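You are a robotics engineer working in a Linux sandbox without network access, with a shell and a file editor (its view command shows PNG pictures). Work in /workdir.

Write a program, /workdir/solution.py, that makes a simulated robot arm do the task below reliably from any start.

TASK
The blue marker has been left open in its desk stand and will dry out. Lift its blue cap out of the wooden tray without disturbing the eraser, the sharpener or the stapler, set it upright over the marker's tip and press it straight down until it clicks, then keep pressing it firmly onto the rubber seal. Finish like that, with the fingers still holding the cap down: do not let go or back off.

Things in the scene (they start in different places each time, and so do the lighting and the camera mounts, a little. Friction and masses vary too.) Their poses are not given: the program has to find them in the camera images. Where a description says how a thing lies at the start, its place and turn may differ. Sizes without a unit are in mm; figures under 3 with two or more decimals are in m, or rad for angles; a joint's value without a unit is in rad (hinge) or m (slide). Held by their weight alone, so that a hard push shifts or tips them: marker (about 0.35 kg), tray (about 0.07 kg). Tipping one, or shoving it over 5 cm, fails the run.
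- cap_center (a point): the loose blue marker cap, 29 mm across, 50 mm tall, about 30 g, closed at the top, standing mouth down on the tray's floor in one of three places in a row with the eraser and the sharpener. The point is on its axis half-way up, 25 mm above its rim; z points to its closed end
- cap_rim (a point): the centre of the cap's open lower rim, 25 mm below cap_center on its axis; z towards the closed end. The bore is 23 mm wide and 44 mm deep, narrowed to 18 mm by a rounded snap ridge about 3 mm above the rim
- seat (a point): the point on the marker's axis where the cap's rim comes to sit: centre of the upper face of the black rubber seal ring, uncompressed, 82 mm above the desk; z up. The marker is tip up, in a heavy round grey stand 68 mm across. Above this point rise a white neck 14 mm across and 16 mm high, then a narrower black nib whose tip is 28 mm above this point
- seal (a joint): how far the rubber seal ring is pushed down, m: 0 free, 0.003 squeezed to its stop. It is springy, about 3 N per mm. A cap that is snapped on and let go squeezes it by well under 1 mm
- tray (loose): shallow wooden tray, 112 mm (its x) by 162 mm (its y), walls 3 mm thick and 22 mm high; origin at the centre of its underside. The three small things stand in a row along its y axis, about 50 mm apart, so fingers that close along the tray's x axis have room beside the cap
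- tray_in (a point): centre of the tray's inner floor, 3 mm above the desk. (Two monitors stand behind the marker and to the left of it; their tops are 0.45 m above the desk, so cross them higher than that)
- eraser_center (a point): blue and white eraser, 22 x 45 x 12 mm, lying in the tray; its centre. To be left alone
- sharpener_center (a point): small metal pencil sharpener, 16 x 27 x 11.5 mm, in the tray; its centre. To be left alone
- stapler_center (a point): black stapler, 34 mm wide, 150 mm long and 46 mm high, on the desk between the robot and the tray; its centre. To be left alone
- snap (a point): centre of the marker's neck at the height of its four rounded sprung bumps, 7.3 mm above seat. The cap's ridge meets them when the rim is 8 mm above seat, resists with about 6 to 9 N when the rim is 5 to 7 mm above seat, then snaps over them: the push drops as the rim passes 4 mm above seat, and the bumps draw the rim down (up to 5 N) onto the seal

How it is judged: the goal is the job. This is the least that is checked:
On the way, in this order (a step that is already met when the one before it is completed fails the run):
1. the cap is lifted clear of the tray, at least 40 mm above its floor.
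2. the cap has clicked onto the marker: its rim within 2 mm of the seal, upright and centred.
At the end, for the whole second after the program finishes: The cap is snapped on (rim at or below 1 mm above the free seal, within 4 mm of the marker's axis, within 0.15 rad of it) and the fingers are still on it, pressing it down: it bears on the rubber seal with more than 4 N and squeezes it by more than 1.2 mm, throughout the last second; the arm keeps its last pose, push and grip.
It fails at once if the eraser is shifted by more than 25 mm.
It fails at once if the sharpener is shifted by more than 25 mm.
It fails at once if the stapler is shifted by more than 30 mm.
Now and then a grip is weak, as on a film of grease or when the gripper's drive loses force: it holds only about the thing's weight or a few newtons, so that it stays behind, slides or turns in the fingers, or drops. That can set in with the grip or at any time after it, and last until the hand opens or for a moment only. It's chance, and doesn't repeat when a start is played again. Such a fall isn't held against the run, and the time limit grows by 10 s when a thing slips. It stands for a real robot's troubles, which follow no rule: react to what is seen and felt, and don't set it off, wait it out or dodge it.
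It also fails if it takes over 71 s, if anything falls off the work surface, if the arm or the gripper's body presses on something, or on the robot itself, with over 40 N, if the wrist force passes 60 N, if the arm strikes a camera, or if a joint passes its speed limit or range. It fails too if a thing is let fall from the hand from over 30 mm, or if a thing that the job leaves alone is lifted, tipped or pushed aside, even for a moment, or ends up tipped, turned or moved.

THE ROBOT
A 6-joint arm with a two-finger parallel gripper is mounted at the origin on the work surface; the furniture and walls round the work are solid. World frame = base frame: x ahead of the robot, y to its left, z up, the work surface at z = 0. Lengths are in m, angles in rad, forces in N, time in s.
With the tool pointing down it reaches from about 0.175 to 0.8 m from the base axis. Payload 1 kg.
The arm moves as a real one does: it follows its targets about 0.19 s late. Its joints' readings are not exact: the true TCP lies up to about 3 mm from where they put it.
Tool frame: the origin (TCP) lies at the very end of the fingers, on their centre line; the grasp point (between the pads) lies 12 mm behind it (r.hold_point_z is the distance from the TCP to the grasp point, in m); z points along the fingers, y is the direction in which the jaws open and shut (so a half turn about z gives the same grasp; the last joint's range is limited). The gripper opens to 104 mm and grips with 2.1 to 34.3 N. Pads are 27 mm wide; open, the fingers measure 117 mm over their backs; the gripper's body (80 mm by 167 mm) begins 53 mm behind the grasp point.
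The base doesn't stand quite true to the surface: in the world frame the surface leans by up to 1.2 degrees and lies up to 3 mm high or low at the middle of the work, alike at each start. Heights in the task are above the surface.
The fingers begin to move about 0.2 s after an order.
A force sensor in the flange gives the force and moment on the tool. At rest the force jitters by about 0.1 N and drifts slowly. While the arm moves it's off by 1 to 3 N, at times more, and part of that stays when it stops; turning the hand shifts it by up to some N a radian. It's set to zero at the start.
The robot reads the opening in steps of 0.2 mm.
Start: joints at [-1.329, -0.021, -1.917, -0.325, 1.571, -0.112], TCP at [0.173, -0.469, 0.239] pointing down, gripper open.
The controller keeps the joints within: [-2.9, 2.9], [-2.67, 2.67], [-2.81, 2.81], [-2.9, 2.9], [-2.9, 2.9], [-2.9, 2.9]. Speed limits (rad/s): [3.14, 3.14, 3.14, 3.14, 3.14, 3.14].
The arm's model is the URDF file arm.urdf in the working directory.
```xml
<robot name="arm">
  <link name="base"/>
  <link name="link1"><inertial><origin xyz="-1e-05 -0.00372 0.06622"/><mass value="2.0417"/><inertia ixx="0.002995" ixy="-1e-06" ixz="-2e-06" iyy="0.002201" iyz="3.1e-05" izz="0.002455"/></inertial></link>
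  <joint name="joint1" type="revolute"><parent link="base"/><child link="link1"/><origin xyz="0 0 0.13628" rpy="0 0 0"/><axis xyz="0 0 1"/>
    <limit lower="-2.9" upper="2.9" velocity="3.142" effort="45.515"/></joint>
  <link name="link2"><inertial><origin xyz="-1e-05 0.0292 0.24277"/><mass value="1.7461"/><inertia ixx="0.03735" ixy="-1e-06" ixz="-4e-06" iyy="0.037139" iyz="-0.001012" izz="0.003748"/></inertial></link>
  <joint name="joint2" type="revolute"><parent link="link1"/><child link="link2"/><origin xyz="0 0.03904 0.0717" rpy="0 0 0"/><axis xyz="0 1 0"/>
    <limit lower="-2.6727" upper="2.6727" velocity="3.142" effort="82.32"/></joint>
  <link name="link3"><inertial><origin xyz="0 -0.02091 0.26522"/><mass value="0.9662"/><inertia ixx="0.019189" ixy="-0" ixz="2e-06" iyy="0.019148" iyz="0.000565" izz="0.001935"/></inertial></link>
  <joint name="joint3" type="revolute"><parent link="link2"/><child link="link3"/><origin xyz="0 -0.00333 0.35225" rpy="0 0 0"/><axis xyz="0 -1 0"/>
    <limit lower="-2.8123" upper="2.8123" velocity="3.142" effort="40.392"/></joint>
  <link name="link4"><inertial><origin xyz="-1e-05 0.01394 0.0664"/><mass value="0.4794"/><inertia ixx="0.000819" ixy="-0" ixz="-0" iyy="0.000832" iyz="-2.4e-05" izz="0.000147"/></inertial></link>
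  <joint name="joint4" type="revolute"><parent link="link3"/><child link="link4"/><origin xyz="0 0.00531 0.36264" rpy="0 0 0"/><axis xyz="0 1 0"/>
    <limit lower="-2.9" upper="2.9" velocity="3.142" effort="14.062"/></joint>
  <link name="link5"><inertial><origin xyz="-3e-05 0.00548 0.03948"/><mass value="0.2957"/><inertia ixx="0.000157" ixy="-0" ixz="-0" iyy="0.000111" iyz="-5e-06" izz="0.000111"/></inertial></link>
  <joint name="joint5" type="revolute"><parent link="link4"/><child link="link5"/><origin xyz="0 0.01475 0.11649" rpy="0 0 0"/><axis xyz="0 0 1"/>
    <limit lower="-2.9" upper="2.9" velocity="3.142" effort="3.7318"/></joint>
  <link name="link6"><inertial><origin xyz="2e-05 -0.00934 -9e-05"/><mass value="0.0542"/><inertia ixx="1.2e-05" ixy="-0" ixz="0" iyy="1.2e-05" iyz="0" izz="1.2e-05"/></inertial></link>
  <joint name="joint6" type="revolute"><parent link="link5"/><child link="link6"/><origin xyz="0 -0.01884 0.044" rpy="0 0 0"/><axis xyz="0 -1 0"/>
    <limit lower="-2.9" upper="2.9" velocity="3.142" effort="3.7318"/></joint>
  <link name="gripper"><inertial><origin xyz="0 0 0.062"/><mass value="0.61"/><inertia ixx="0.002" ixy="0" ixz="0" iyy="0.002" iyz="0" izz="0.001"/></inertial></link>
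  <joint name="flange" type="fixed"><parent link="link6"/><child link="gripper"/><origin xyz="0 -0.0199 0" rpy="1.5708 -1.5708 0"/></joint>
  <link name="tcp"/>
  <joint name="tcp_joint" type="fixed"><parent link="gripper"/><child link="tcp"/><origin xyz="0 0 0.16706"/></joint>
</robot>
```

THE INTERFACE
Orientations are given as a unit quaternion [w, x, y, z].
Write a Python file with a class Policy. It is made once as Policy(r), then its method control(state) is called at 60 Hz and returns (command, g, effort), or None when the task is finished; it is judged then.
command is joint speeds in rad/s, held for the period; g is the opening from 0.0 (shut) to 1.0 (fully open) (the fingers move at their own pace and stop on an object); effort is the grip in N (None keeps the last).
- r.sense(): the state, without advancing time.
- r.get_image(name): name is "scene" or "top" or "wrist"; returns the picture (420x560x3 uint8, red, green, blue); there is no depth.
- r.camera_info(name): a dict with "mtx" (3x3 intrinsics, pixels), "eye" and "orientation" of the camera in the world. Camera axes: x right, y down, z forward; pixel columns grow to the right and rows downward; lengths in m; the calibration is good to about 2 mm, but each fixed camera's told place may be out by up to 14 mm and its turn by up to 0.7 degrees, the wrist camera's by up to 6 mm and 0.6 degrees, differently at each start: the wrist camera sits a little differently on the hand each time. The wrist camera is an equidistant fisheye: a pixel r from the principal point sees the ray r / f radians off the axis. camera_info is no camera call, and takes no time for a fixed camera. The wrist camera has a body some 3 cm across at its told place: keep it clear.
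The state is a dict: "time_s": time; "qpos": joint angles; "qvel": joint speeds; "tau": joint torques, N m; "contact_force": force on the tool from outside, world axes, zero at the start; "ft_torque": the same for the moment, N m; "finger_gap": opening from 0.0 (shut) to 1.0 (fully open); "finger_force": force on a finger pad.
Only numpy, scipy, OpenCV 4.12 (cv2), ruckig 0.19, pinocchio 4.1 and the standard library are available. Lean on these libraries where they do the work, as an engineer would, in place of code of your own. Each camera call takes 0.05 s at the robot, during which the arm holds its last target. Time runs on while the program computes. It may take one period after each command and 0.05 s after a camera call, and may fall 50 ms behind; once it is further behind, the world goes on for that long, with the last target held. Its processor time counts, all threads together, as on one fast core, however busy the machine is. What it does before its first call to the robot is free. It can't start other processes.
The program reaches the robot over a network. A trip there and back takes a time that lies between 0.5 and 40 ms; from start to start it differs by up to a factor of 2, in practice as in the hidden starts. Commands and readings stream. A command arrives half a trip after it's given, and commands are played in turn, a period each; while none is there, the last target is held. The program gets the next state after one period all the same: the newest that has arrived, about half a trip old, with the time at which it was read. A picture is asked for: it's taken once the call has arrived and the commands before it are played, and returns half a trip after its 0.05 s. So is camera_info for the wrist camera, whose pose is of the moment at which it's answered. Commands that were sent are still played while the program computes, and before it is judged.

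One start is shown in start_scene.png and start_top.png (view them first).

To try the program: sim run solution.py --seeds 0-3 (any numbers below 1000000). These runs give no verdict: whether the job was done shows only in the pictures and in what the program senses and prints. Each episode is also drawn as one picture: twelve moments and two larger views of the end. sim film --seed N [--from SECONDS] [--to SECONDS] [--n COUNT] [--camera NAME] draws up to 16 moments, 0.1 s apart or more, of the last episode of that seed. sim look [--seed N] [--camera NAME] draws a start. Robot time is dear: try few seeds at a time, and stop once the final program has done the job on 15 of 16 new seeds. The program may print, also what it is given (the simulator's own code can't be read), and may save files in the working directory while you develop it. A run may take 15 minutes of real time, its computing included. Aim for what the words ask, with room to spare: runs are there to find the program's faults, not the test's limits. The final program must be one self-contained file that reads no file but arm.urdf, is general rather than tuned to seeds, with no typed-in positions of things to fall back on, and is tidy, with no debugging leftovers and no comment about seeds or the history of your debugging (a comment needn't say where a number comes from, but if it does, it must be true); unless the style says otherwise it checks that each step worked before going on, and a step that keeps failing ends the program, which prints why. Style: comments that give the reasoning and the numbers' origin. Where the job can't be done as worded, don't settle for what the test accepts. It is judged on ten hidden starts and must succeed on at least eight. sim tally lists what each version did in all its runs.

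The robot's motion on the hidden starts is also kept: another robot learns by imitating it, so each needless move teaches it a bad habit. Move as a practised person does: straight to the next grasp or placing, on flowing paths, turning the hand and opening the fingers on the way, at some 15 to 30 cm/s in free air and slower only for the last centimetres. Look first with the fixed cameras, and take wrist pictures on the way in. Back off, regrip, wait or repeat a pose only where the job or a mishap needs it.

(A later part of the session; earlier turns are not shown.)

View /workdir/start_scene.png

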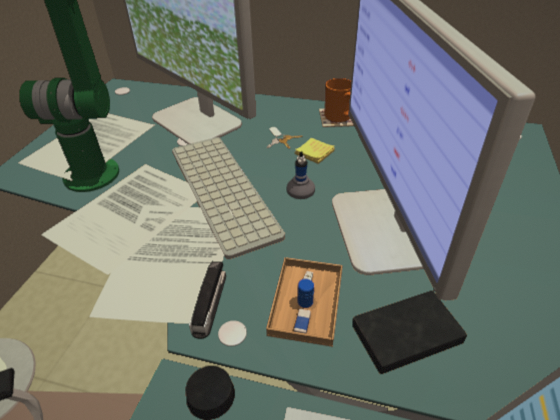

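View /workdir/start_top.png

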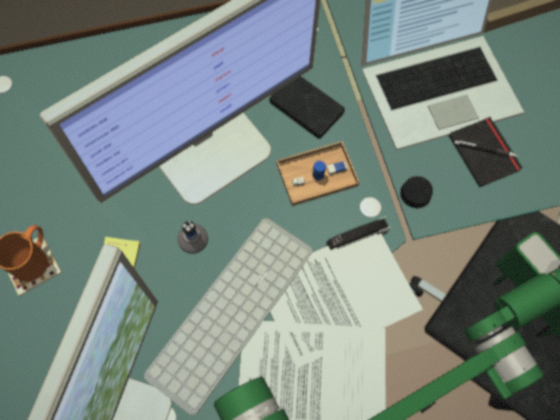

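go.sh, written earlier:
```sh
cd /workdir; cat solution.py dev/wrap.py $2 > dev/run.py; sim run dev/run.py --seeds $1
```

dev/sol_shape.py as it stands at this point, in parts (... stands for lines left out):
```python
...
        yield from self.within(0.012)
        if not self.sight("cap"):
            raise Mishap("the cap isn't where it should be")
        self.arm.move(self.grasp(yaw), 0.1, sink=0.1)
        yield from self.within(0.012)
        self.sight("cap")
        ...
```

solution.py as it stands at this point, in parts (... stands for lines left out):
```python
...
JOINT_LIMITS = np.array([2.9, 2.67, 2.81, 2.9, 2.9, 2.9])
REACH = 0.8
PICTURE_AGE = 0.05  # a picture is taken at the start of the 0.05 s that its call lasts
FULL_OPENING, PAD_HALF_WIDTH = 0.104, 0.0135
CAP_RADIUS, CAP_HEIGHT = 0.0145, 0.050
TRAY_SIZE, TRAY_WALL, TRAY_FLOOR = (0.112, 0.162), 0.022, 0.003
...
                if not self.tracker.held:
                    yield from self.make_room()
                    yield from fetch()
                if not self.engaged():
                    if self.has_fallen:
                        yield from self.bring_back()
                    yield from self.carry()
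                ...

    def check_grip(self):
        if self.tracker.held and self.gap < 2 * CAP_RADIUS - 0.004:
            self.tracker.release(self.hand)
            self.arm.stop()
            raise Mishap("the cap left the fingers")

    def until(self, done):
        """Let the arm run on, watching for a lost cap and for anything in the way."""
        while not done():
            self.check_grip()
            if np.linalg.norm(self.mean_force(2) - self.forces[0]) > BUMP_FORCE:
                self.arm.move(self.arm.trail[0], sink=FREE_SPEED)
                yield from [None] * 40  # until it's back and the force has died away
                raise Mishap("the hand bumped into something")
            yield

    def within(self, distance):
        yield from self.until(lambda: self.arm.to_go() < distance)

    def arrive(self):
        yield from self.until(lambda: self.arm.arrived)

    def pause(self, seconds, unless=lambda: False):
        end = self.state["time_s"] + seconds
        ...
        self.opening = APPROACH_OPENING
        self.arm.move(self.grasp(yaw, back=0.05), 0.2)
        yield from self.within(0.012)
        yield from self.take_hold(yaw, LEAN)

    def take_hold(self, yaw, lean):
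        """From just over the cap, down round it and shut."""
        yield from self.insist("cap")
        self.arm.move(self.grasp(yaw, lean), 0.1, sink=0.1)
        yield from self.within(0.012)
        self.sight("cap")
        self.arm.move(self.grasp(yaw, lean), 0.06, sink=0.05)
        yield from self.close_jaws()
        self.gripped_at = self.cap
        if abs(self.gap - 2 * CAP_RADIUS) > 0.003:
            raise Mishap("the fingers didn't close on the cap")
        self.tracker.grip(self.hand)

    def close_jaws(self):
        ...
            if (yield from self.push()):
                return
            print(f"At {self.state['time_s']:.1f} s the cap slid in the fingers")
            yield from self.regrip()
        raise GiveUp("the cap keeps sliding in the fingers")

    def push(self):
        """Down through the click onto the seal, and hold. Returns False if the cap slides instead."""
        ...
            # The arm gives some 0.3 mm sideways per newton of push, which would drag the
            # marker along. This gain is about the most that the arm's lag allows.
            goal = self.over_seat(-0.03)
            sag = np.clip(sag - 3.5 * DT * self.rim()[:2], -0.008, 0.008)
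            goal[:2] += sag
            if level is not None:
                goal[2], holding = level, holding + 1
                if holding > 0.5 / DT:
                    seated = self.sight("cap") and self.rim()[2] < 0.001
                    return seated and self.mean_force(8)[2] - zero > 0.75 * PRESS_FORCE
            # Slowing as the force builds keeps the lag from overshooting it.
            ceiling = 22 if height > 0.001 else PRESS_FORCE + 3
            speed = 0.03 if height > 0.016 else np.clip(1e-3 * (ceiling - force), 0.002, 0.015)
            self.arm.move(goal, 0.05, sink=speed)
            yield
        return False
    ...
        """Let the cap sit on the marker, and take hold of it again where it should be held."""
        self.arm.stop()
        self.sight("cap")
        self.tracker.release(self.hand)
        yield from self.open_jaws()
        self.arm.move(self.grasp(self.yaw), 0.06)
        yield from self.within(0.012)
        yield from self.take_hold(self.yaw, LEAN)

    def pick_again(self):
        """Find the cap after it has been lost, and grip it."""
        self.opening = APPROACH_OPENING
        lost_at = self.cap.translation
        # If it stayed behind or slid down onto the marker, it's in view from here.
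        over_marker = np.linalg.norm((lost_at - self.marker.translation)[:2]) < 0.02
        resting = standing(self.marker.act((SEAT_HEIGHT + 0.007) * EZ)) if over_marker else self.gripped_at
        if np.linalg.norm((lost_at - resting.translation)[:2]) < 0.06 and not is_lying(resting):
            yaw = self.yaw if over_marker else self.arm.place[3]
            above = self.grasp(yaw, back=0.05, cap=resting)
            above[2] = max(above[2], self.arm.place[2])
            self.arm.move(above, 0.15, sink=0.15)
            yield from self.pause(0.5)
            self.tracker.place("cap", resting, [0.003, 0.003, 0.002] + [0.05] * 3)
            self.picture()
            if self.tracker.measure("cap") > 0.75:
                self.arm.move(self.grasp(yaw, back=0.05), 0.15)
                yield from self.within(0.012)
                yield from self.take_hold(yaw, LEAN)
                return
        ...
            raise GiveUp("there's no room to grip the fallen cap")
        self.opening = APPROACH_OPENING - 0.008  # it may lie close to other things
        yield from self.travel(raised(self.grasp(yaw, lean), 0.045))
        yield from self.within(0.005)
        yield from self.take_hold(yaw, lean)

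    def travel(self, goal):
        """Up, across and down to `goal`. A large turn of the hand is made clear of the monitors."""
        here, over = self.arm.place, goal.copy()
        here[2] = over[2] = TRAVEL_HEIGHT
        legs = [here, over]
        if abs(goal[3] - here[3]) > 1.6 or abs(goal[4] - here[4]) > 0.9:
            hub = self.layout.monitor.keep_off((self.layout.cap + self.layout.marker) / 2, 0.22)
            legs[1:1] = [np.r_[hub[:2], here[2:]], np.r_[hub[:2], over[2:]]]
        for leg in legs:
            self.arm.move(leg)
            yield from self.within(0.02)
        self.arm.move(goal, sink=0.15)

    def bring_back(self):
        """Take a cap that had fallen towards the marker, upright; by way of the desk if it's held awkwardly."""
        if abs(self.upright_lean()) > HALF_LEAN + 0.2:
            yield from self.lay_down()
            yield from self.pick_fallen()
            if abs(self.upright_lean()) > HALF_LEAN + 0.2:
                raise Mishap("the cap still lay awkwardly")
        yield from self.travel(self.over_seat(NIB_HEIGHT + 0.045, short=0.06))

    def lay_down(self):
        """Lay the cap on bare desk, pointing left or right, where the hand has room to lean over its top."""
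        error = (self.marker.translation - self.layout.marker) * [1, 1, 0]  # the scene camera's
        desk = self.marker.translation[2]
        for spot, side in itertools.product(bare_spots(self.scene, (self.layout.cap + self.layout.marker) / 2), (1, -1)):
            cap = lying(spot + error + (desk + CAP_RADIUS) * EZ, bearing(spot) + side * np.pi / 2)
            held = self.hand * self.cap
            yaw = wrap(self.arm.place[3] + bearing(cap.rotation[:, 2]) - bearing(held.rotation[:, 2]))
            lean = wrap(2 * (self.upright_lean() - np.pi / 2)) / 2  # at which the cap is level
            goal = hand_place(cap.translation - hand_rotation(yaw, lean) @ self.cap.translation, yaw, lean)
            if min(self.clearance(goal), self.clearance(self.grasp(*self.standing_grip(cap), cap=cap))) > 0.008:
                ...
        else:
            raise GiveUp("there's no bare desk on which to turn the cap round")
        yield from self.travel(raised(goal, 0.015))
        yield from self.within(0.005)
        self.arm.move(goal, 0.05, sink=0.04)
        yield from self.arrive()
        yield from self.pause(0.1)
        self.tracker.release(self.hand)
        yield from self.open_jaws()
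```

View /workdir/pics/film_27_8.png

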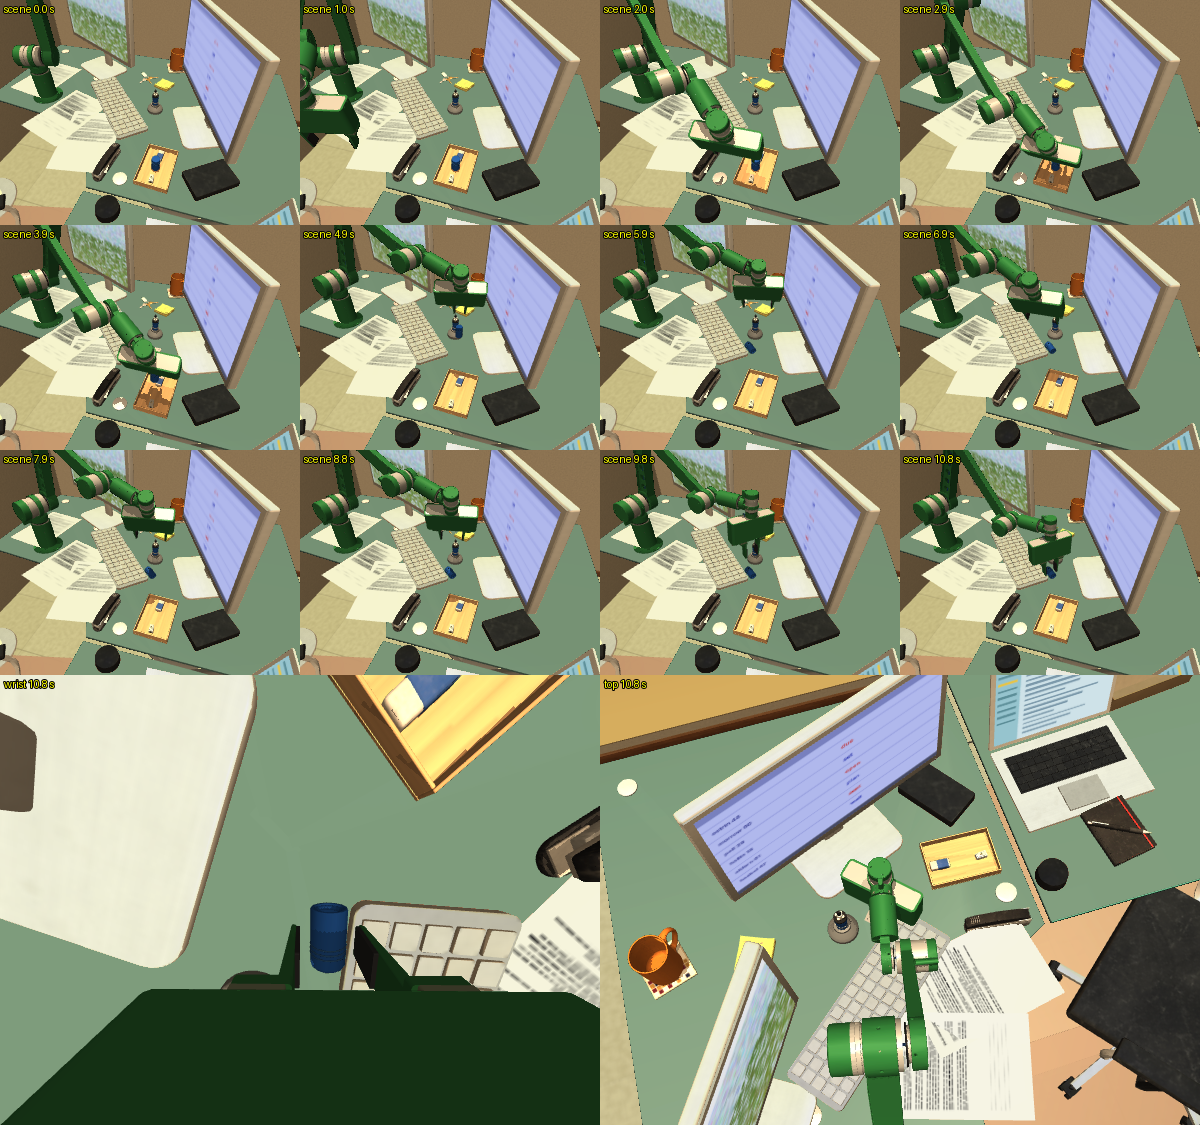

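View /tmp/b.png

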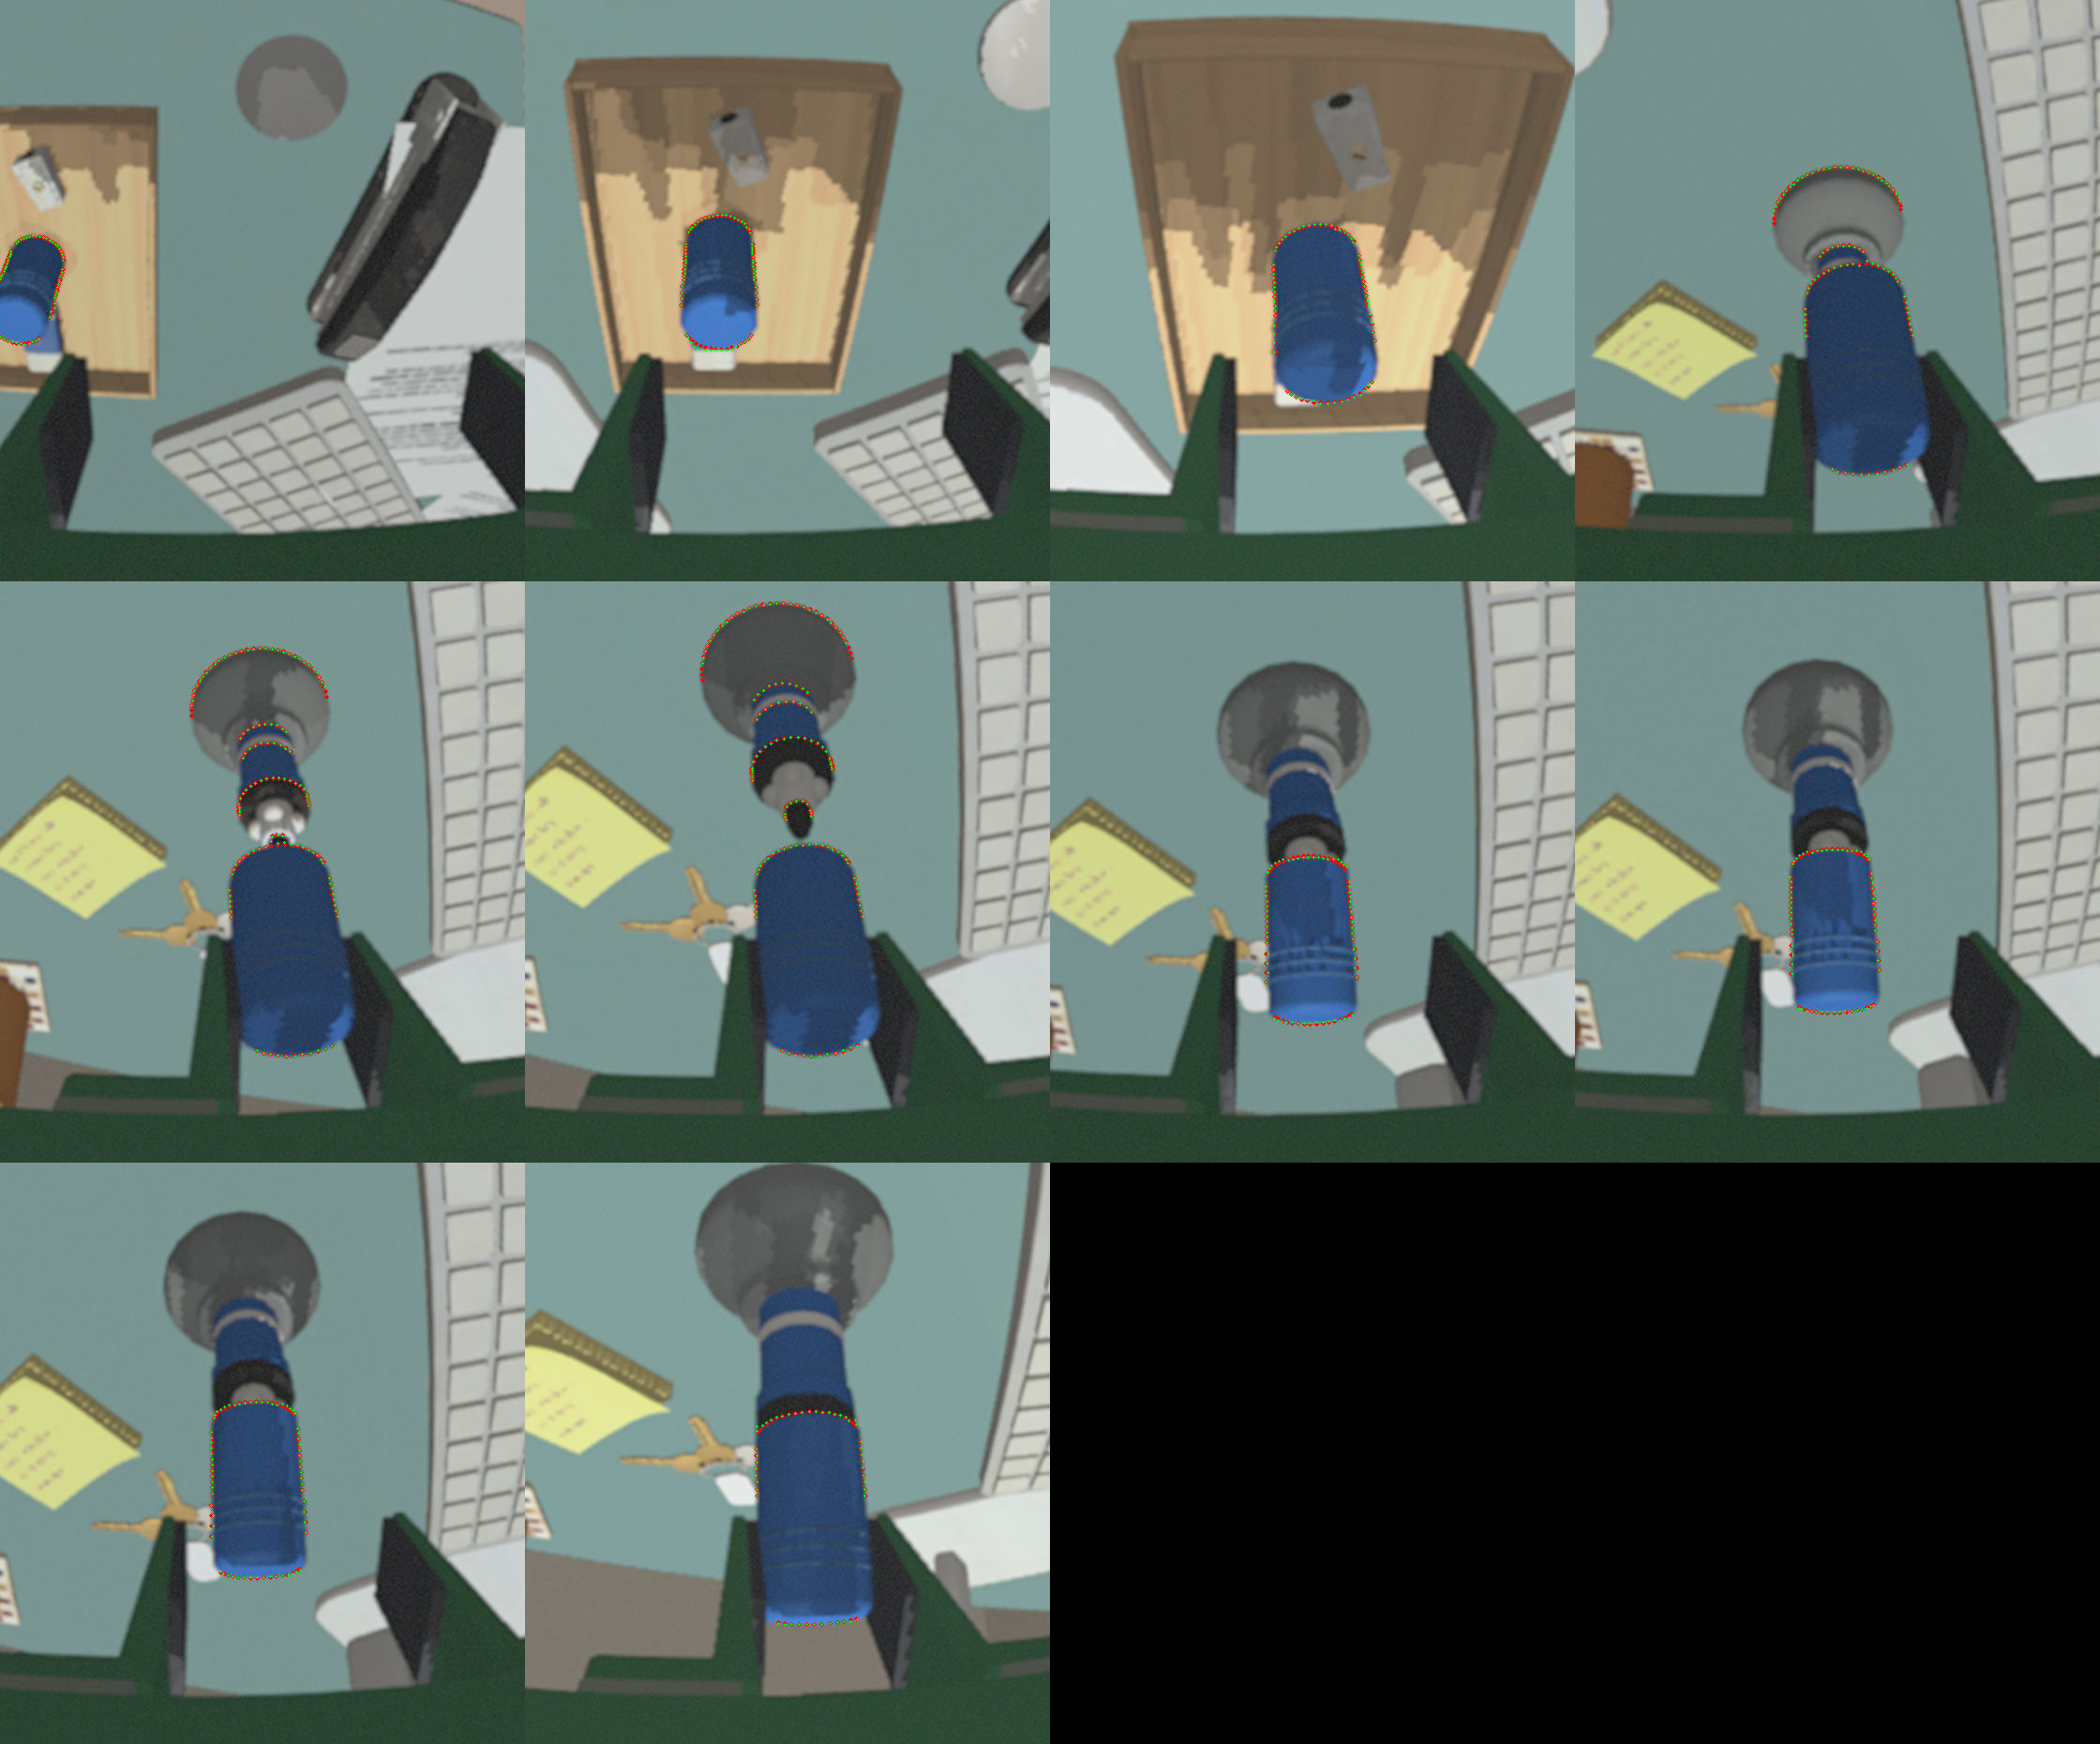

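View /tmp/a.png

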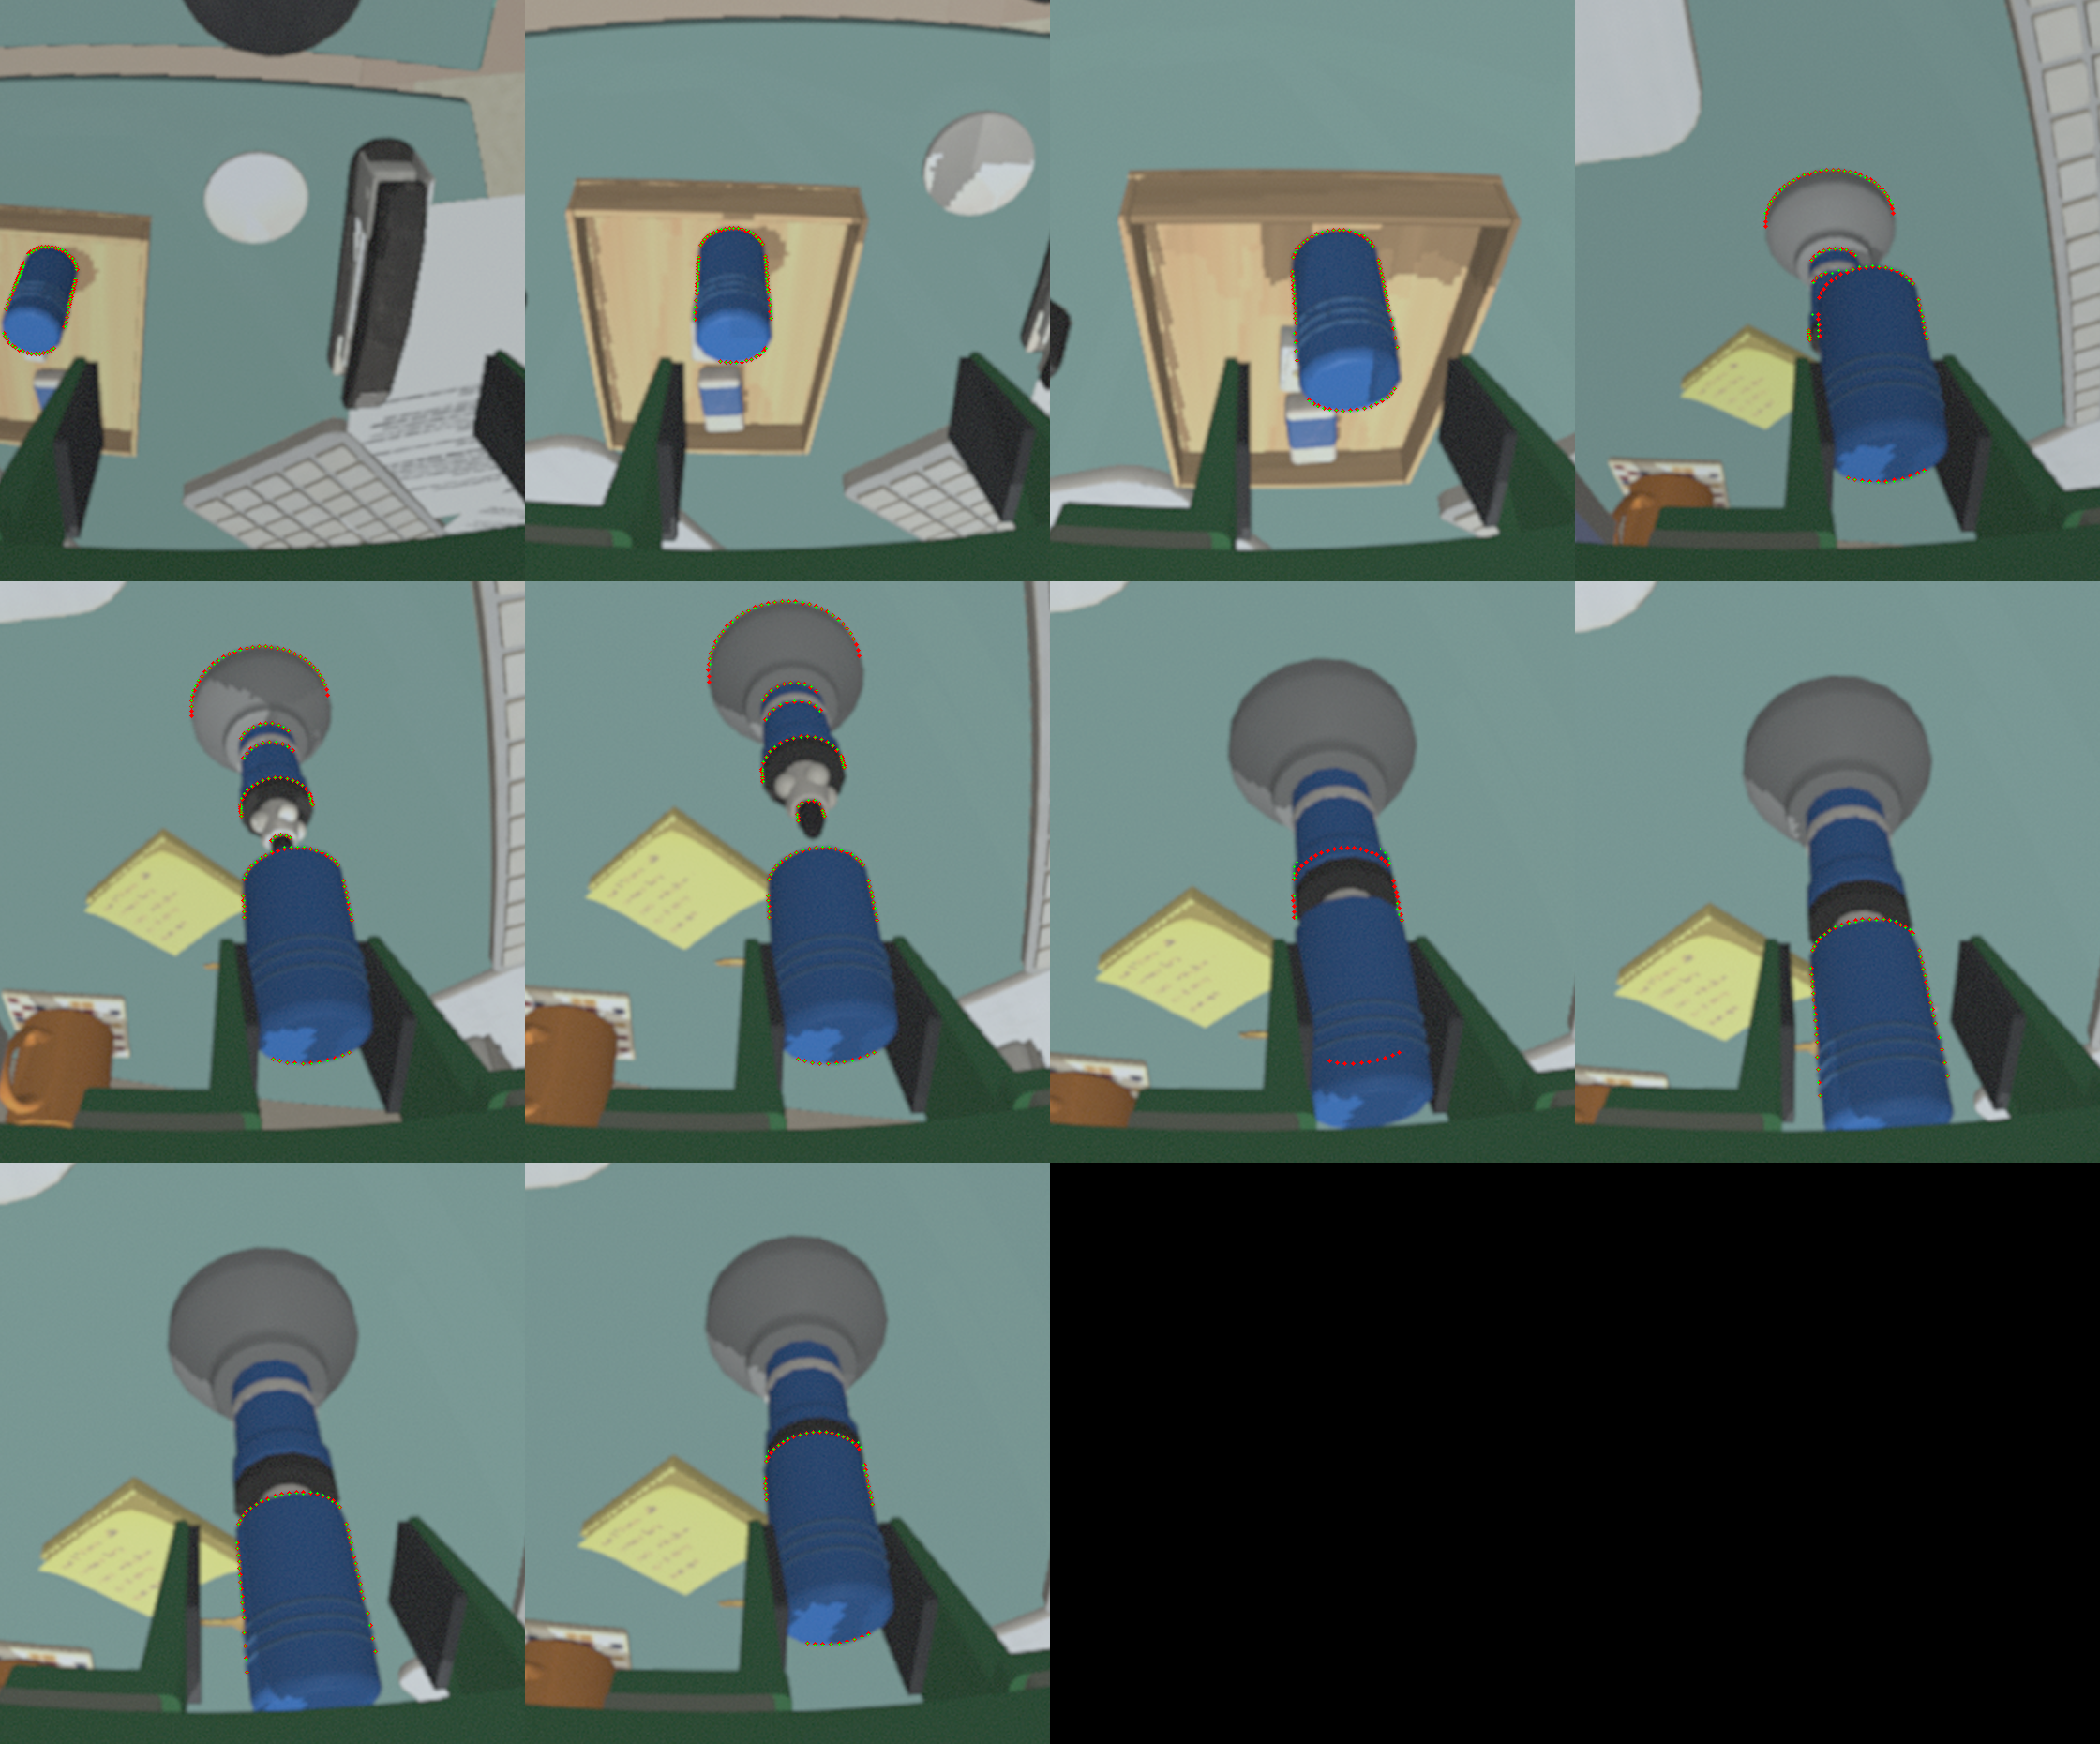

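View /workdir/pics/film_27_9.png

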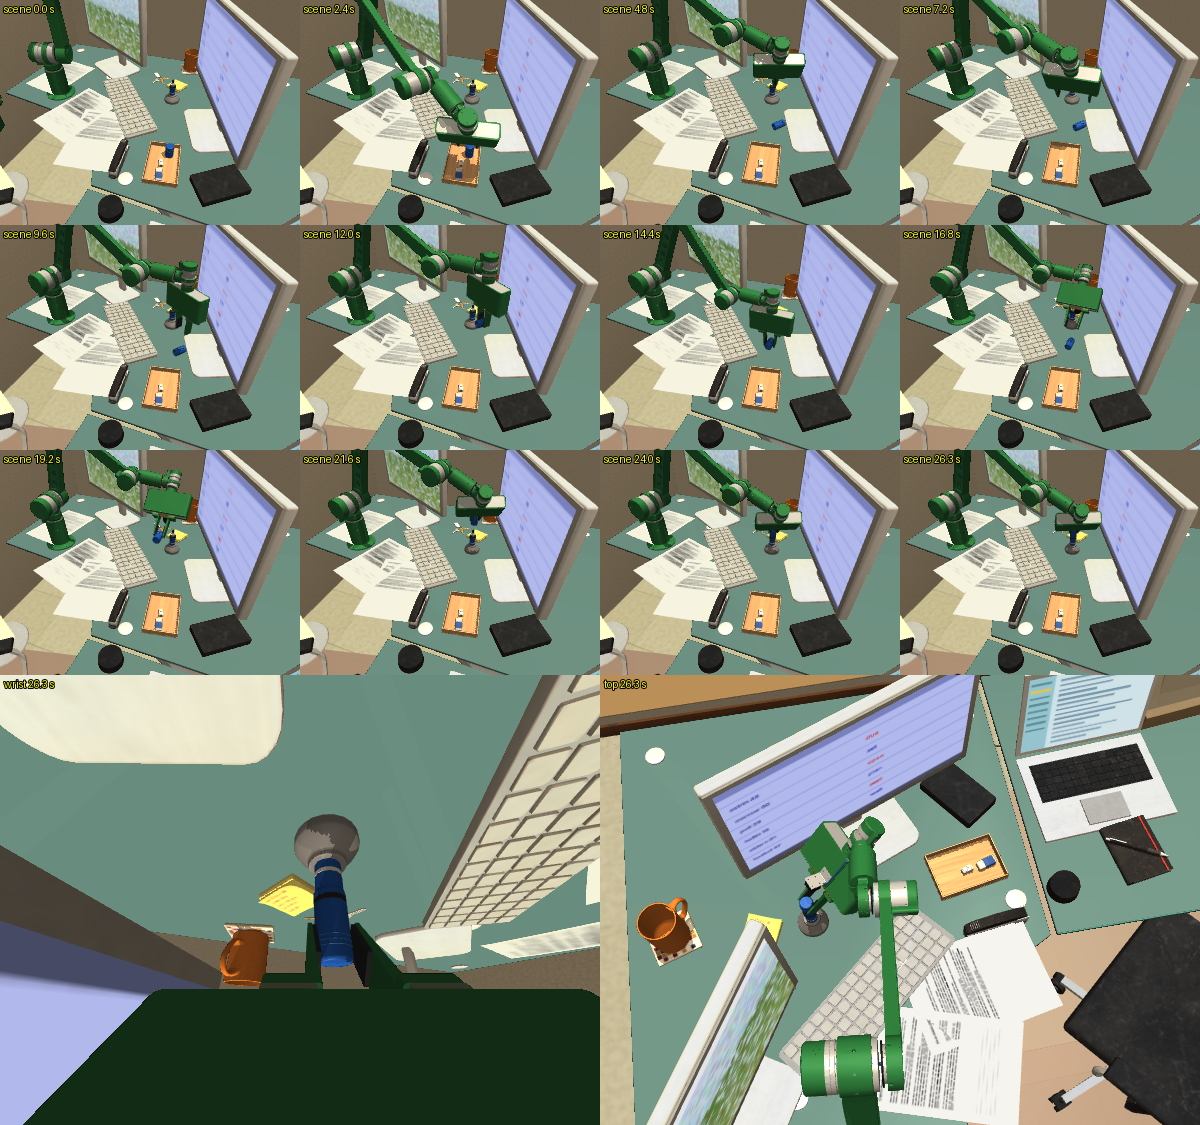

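```bash
cd /workdir; python - <<'E'
s=open('solution.py').read()
def rep(a,b):
    global s
    assert s.count(a)==1,a
    s=s.replace(a,b)
rep('''        self.arm.move(self.grasp(yaw, lean), 0.06, sink=0.05)
        yield from self.close_jaws()
        self.gripped_at = self.cap
        if abs(self.gap - 2 * CAP_RADIUS) > 0.003:
            raise Mishap("the fingers didn't close on the cap")
        self.tracker.grip(self.hand)
''','''        self.arm.move(self.grasp(yaw, lean), 0.06, sink=0.05)
        yield from self.grip_cap()

    def grip_cap(self):
        yield from self.close_jaws()
        self.gripped_at = self.cap
        if abs(self.gap - 2 * CAP_RADIUS) > 0.003:
            raise Mishap("the fingers didn't close on the cap")
        if self.state["finger_force"] < 0.3 * GRIP_FORCE:
            raise Mishap("the grip came out weak")
        self.tracker.grip(self.hand)
''')
rep('''            sag = np.clip(sag - 3.5 * DT * self.rim()[:2], -0.008, 0.008)
''','''            most = 0.0015 + 4e-4 * max(force, 0)  # more would be pushing the marker the other way
            sag = np.clip(sag - 3.5 * DT * self.rim()[:2], -most, most)
''')
rep('''        self.sight("cap")
        self.tracker.release(self.hand)
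        yield from self.open_jaws()
        self.arm.move(self.grasp(self.yaw), 0.06)
        yield from self.within(0.012)
        yield from self.take_hold(self.yaw, LEAN)
''','''        self.tracker.release(self.hand)
        yield from self.open_jaws()
        self.tracker.place("cap", *self.on_marker())
        self.arm.move(self.grasp(self.yaw), 0.06)
        yield from self.arrive()
        yield from self.take_hold(self.yaw, LEAN)

    def on_marker(self):
        """A guess at a cap left on the marker: snapped on or sitting on the bumps, where it can be askew."""
        return standing(self.marker.act((SEAT_HEIGHT + 0.005) * EZ)), [0.003, 0.003, 0.004, 0.2, 0.2, 0.05]

    def square_up(self):
        """After gripping the cap on the marker, measure both afresh and set the cap upright."""
        self.tracker.loosen("cap", [0.001, 0, 0.001, 0, 0.05, 0])
        self.tracker.loosen("marker", [0.002, 0.002, 0, 0, 0, 0])
        self.sight("cap", "marker")
        self.arm.move(self.over_seat(self.rim()[2]), 0.03)
        yield from self.arrive()
        yield from self.pause(0.2)
''')
rep('''            yield from self.regrip()
''','''            yield from self.regrip()
            yield from self.square_up()
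''')
rep('''                if not self.engaged():
                    if self.has_fallen:''','''                if self.engaged():
                    yield from self.square_up()
                else:
                    if self.has_fallen:''')
rep('''        resting = standing(self.marker.act((SEAT_HEIGHT + 0.007) * EZ)) if over_marker else self.gripped_at
''','''        resting, sigmas = self.on_marker() if over_marker else (self.gripped_at, [0.003] * 3 + [0.05] * 3)
''')
rep('''resting, [0.003, 0.003, 0.002] + [0.05] * 3)''','''resting, sigmas)''')
rep('''        yield from self.within(0.005)
        yield from self.take_hold(yaw, lean)
''','''        yield from self.within(0.005)
        for _ in range(3):
            yield from self.insist("cap")
            if (yield from self.feel_down(self.grasp(yaw, lean))):
                break
        else:
            raise GiveUp("the fingers can't get down round the fallen cap")
        yield from self.grip_cap()

    def feel_down(self, goal):
        """Lower the open fingers gently round the cap, and return whether they got there.

        If one lands on something beside the cap, it's drawn off sideways, which rolls the cap clear.
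        """
        start = raised(goal, min(self.arm.place[2] - goal[2], 0.025))
        self.arm.move(start, 0.06, sink=0.06)
        yield from self.arrive()
        yield from self.pause(0.2)
        zero_force, zero_moment = self.mean_force(6), self.state["ft_torque"]
        self.arm.move(goal, 0.06, sink=0.015)
        yield from self.until(lambda: self.arm.arrived or self.mean_force(3)[2] - zero_force[2] > 6)
        left = self.hand.translation[2] - goal[2]
        if self.arm.arrived or left < 0.004:
            return True
        # The moment about the TCP tells which finger it was.
        hand, force = self.hand, self.mean_force(3) - zero_force
        moment = self.state["ft_torque"] - zero_moment - np.cross(FLANGE_TO_TCP * hand.rotation[:, 2], force)
        away = -np.sign(moment @ np.cross(hand.rotation[:, 1], EZ)) * hand.rotation[:, 1] * [1, 1, 0]
        for step in (np.zeros(3), 0.018 * away):
            self.arm.move(goal + np.r_[step + (left + 0.002) * EZ, 0, 0, 0], 0.03)
            yield from self.pause(1.0)
        self.tracker.place("cap", standing(0.015 * away) * self.cap, [0.005, 0.005, 0.002, 0.05, 0.05, 0.15])
        return False
''')
rep("FULL_OPENING, PAD_HALF_WIDTH = 0.104, 0.0135","FULL_OPENING, PAD_HALF_WIDTH, FLANGE_TO_TCP = 0.104, 0.0135, 0.167")
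rep('''    def take_hold(self, yaw, lean):
        """From just over the cap,''','''    def take_hold(self, yaw):
        """From just over the standing cap,''')
s=s.replace("self.take_hold(yaw, LEAN)","self.take_hold(yaw)").replace("self.take_hold(self.yaw, LEAN)","self.take_hold(self.yaw)")
rep("self.arm.move(self.grasp(yaw, lean), 0.1, sink=0.1)","self.arm.move(self.grasp(yaw), 0.1, sink=0.1)")
rep("self.arm.move(self.grasp(yaw, lean), 0.06, sink=0.05)","self.arm.move(self.grasp(yaw), 0.06, sink=0.05)")
open('solution.py','w').write(s)
E
(echo "MODE='open';DELAY=lambda:1.28"; cat dev/inject.py) > dev/i_8.py;  (echo "MODE='open';DELAY=lambda:2.67"; cat dev/inject.py) > dev/i_7.py
sh dev/go.sh 8 dev/i_8.py; sh dev/go.sh 7 dev/i_7.py; sh dev/go.sh 200-204 dev/i_drop.py
```

```text
seed 8: ran (46.94 s, 0.05 s of it while the program computed)
  peaks (forces smoothed over 0.04 s; joint_speed as a share of its limit): {'wrist_N': 25.75, 'joint_speed': 0.29}
  printed:
    inject open 1.28
    At 5.2 s the cap left the fingers
      rib 0.59 fit 1.00 [ 0.541 -0.082  0.016] [-0.7   0.71 -0.02]
      rib 0.80 fit 1.00 [ 0.542 -0.082  0.017] [-0.7   0.71 -0.03]
      rib -0.70 fit 0.97 [ 0.507 -0.047  0.015] [ 0.7  -0.71  0.  ]
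      rib -0.85 fit 1.00 [ 0.508 -0.048  0.016] [ 0.71 -0.7  -0.01]
    At 12.6 s the hand bumped into something
      rib 0.70 fit 1.00 [ 0.541 -0.082  0.017] [-0.71  0.71 -0.03]
      rib 0.82 fit 1.00 [ 0.541 -0.082  0.017] [-0.7   0.71 -0.02]
      rib -0.71 fit 0.99 [ 0.507 -0.048  0.015] [ 0.71 -0.71  0.01]
      rib -0.85 fit 0.99 [ 0.507 -0.048  0.016] [ 0.71 -0.7  -0.01]
    At 20.9 s the hand bumped into something
      rib 0.60 fit 1.00 [ 0.541 -0.082  0.017] [-0.71  0.71 -0.03]
      rib 0.76 fit 1.00 [ 0.541 -0.083  0.017] [-0.7   0.71 -0.03]
      rib -0.64 fit 0.99 [ 0.507 -0.048  0.015] [ 0.71 -0.71  0.01]
      rib -0.79 fit 1.00 [ 0.507 -0.048  0.016] [ 0.71 -0.71 -0.  ]
    At 29.1 s the hand bumped into something
      rib 0.49 fit 1.00 [ 0.541 -0.083  0.016] [-0.71  0.71 -0.03]
      rib 0.83 fit 1.00 [ 0.541 -0.082  0.017] [-0.7   0.71 -0.03]
      rib -0.60 fit 0.99 [ 0.506 -0.048  0.015] [ 0.71 -0.71  0.01]
      rib -0.80 fit 0.99 [ 0.507 -0.048  0.016] [ 0.71 -0.71 -0.  ]
    At 37.3 s the hand bumped into something
      rib 0.61 fit 1.00 [ 0.541 -0.083  0.016] [-0.71  0.71 -0.03]
      rib 0.73 fit 1.00 [ 0.541 -0.083  0.016] [-0.71  0.71 -0.02]
      rib -0.74 fit 0.99 [ 0.506 -0.048  0.015] [ 0.71 -0.71  0.01]
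      rib -0.86 fit 1.00 [ 0.507 -0.048  0.016] [ 0.71 -0.7  -0.  ]
    At 45.6 s the hand bumped into something
    Giving up: the cap wouldn't go on in six tries
    log /workdir/dev/d/r_223309609.pkl rim [ 442.5 -419.2  -85.6] F [ 3.1 -1.3 -0.2] min grip 0.0 misses 12
seed 8 drawn, picture: /workdir/pics/film_28_8.png
1 run
seed 7: ran (12.54 s)
  peaks (forces smoothed over 0.04 s; joint_speed as a share of its limit): {'wrist_N': 17.3, 'joint_speed': 0.29}
  printed:
    inject open 2.67
    At 6.6 s the cap left the fingers
    log /workdir/dev/d/r_223341619.pkl rim [2.2 1.3 0.4] F [ 2.9  0.4 12.2] min grip 0.0 misses 0
seed 7 drawn, picture: /workdir/pics/film_29_7.png
1 run
seed 200: ran (42.66 s, 0.07 s of it while the program computed)
  peaks (forces smoothed over 0.04 s; joint_speed as a share of its limit): {'wrist_N': 12.85, 'joint_speed': 0.58}
  printed:
    inject open 0.66
    At 9.6 s the cap left the fingers
      rib -0.47 fit 1.00 [ 0.626 -0.154  0.018] [-0.53  0.85 -0.04]
      rib -0.45 fit 1.00 [ 0.626 -0.154  0.017] [-0.52  0.85 -0.05]
      rib 0.45 fit 1.00 [ 0.601 -0.113  0.015] [ 0.53 -0.85  0.03]
      rib 0.25 fit 1.00 [ 0.601 -0.113  0.014] [ 0.52 -0.85  0.04]
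    log /workdir/dev/d/r_223417281.pkl rim [ 0.4 -0.1 -3.1] F [ 1.1  1.7 13.5] min grip 0.0 misses 2
seed 201: ran (15.17 s)
  peaks (forces smoothed over 0.04 s; joint_speed as a share of its limit): {'wrist_N': 1.16, 'joint_speed': 0.32}
  printed:
    inject open 0.72
    At 4.7 s the cap left the fingers
      rib 0.72 fit 1.00 [ 0.514 -0.175  0.016] [-0.65  0.75  0.13]
      rib 0.85 fit 1.00 [ 0.515 -0.176  0.017] [-0.65  0.73  0.21]
      rib -0.72 fit 1.00 [ 0.482 -0.138  0.021] [ 0.65 -0.75 -0.14]
      rib -0.87 fit 0.99 [ 0.483 -0.141  0.028] [ 0.65 -0.73 -0.22]
    Giving up: there's no bare desk on which to turn the cap round
    log /workdir/dev/d/r_223379912.pkl rim [ -48.7 -171.   -64.1] F [-0.8  0.   1.5] min grip 0.0 misses 2
seed 202: ran (25.22 s, 0.06 s of it while the program computed)
  peaks (forces smoothed over 0.04 s; joint_speed as a share of its limit): {'wrist_N': 14.71, 'joint_speed': 0.52}
  printed:
    inject open 0.92
    At 4.8 s the cap left the fingers
      rib -0.66 fit 1.00 [0.555 0.039 0.019] [-0.07  1.   -0.03]
      rib -0.69 fit 1.00 [0.555 0.039 0.019] [-0.07  1.   -0.03]
      rib 0.39 fit 1.00 [0.551 0.088 0.016] [ 0.07 -1.    0.03]
      rib 0.73 fit 1.00 [0.551 0.088 0.017] [ 0.07 -1.    0.03]
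      rib 0.03 fit 0.72 [0.554 0.048 0.012] [-0.02  0.06  1.  ]
    log /workdir/dev/d/r_223389726.pkl rim [ 1.3  0.6 -2. ] F [ 2.8 -1.2 11.7] min grip 0.0 misses 1
seed 203: ran (14.99 s)
  peaks (forces smoothed over 0.04 s; joint_speed as a share of its limit): {'wrist_N': 1.99, 'joint_speed': 0.3}
  printed:
    inject open 0.63
    At 4.6 s the cap left the fingers
      rib 0.92 fit 1.00 [ 0.579 -0.095  0.017] [-0.36  0.93 -0.01]
      rib 0.88 fit 1.00 [ 0.579 -0.095  0.017] [-0.36  0.93 -0.02]
      rib -0.95 fit 0.97 [ 0.562 -0.05   0.015] [ 0.36 -0.93  0.01]
      rib -0.90 fit 1.00 [ 0.562 -0.05   0.015] [ 0.36 -0.93  0.02]
    Giving up: there's no bare desk on which to turn the cap round
    log /workdir/dev/d/r_223380796.pkl rim [  36.4 -156.5  -65.6] F [-0.5  0.1  2.1] min grip 0.0 misses 2
seed 204: ran (34.02 s, 0.06 s of it while the program computed)
  peaks (forces smoothed over 0.04 s; joint_speed as a share of its limit): {'wrist_N': 13.59, 'joint_speed': 0.51}
  printed:
    inject open 1.33
    At 5.3 s the cap left the fingers
      rib -0.96 fit 1.00 [ 0.409 -0.033  0.031] [-1.    0.03 -0.04]
      rib -0.96 fit 0.93 [ 0.41  -0.033  0.032] [-1.    0.01 -0.  ]
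      rib 0.95 fit 1.00 [ 0.361 -0.032  0.03 ] [ 1.   -0.01  0.02]
      rib 0.95 fit 0.94 [ 0.361 -0.032  0.032] [ 1.   -0.01 -0.  ]
    log /workdir/dev/d/r_223425999.pkl rim [ 1.4  0.2 -1.9] F [ 1.4  1.2 10.1] min grip 0.0 misses 6
seed 200 drawn, picture: /workdir/pics/film_34_200.png
seed 201 drawn, picture: /workdir/pics/film_34_201.png
seed 202 drawn, picture: /workdir/pics/film_34_202.png
seed 203 drawn, picture: /workdir/pics/film_34_203.png
seed 204 drawn, picture: /workdir/pics/film_34_204.png
5 run
```

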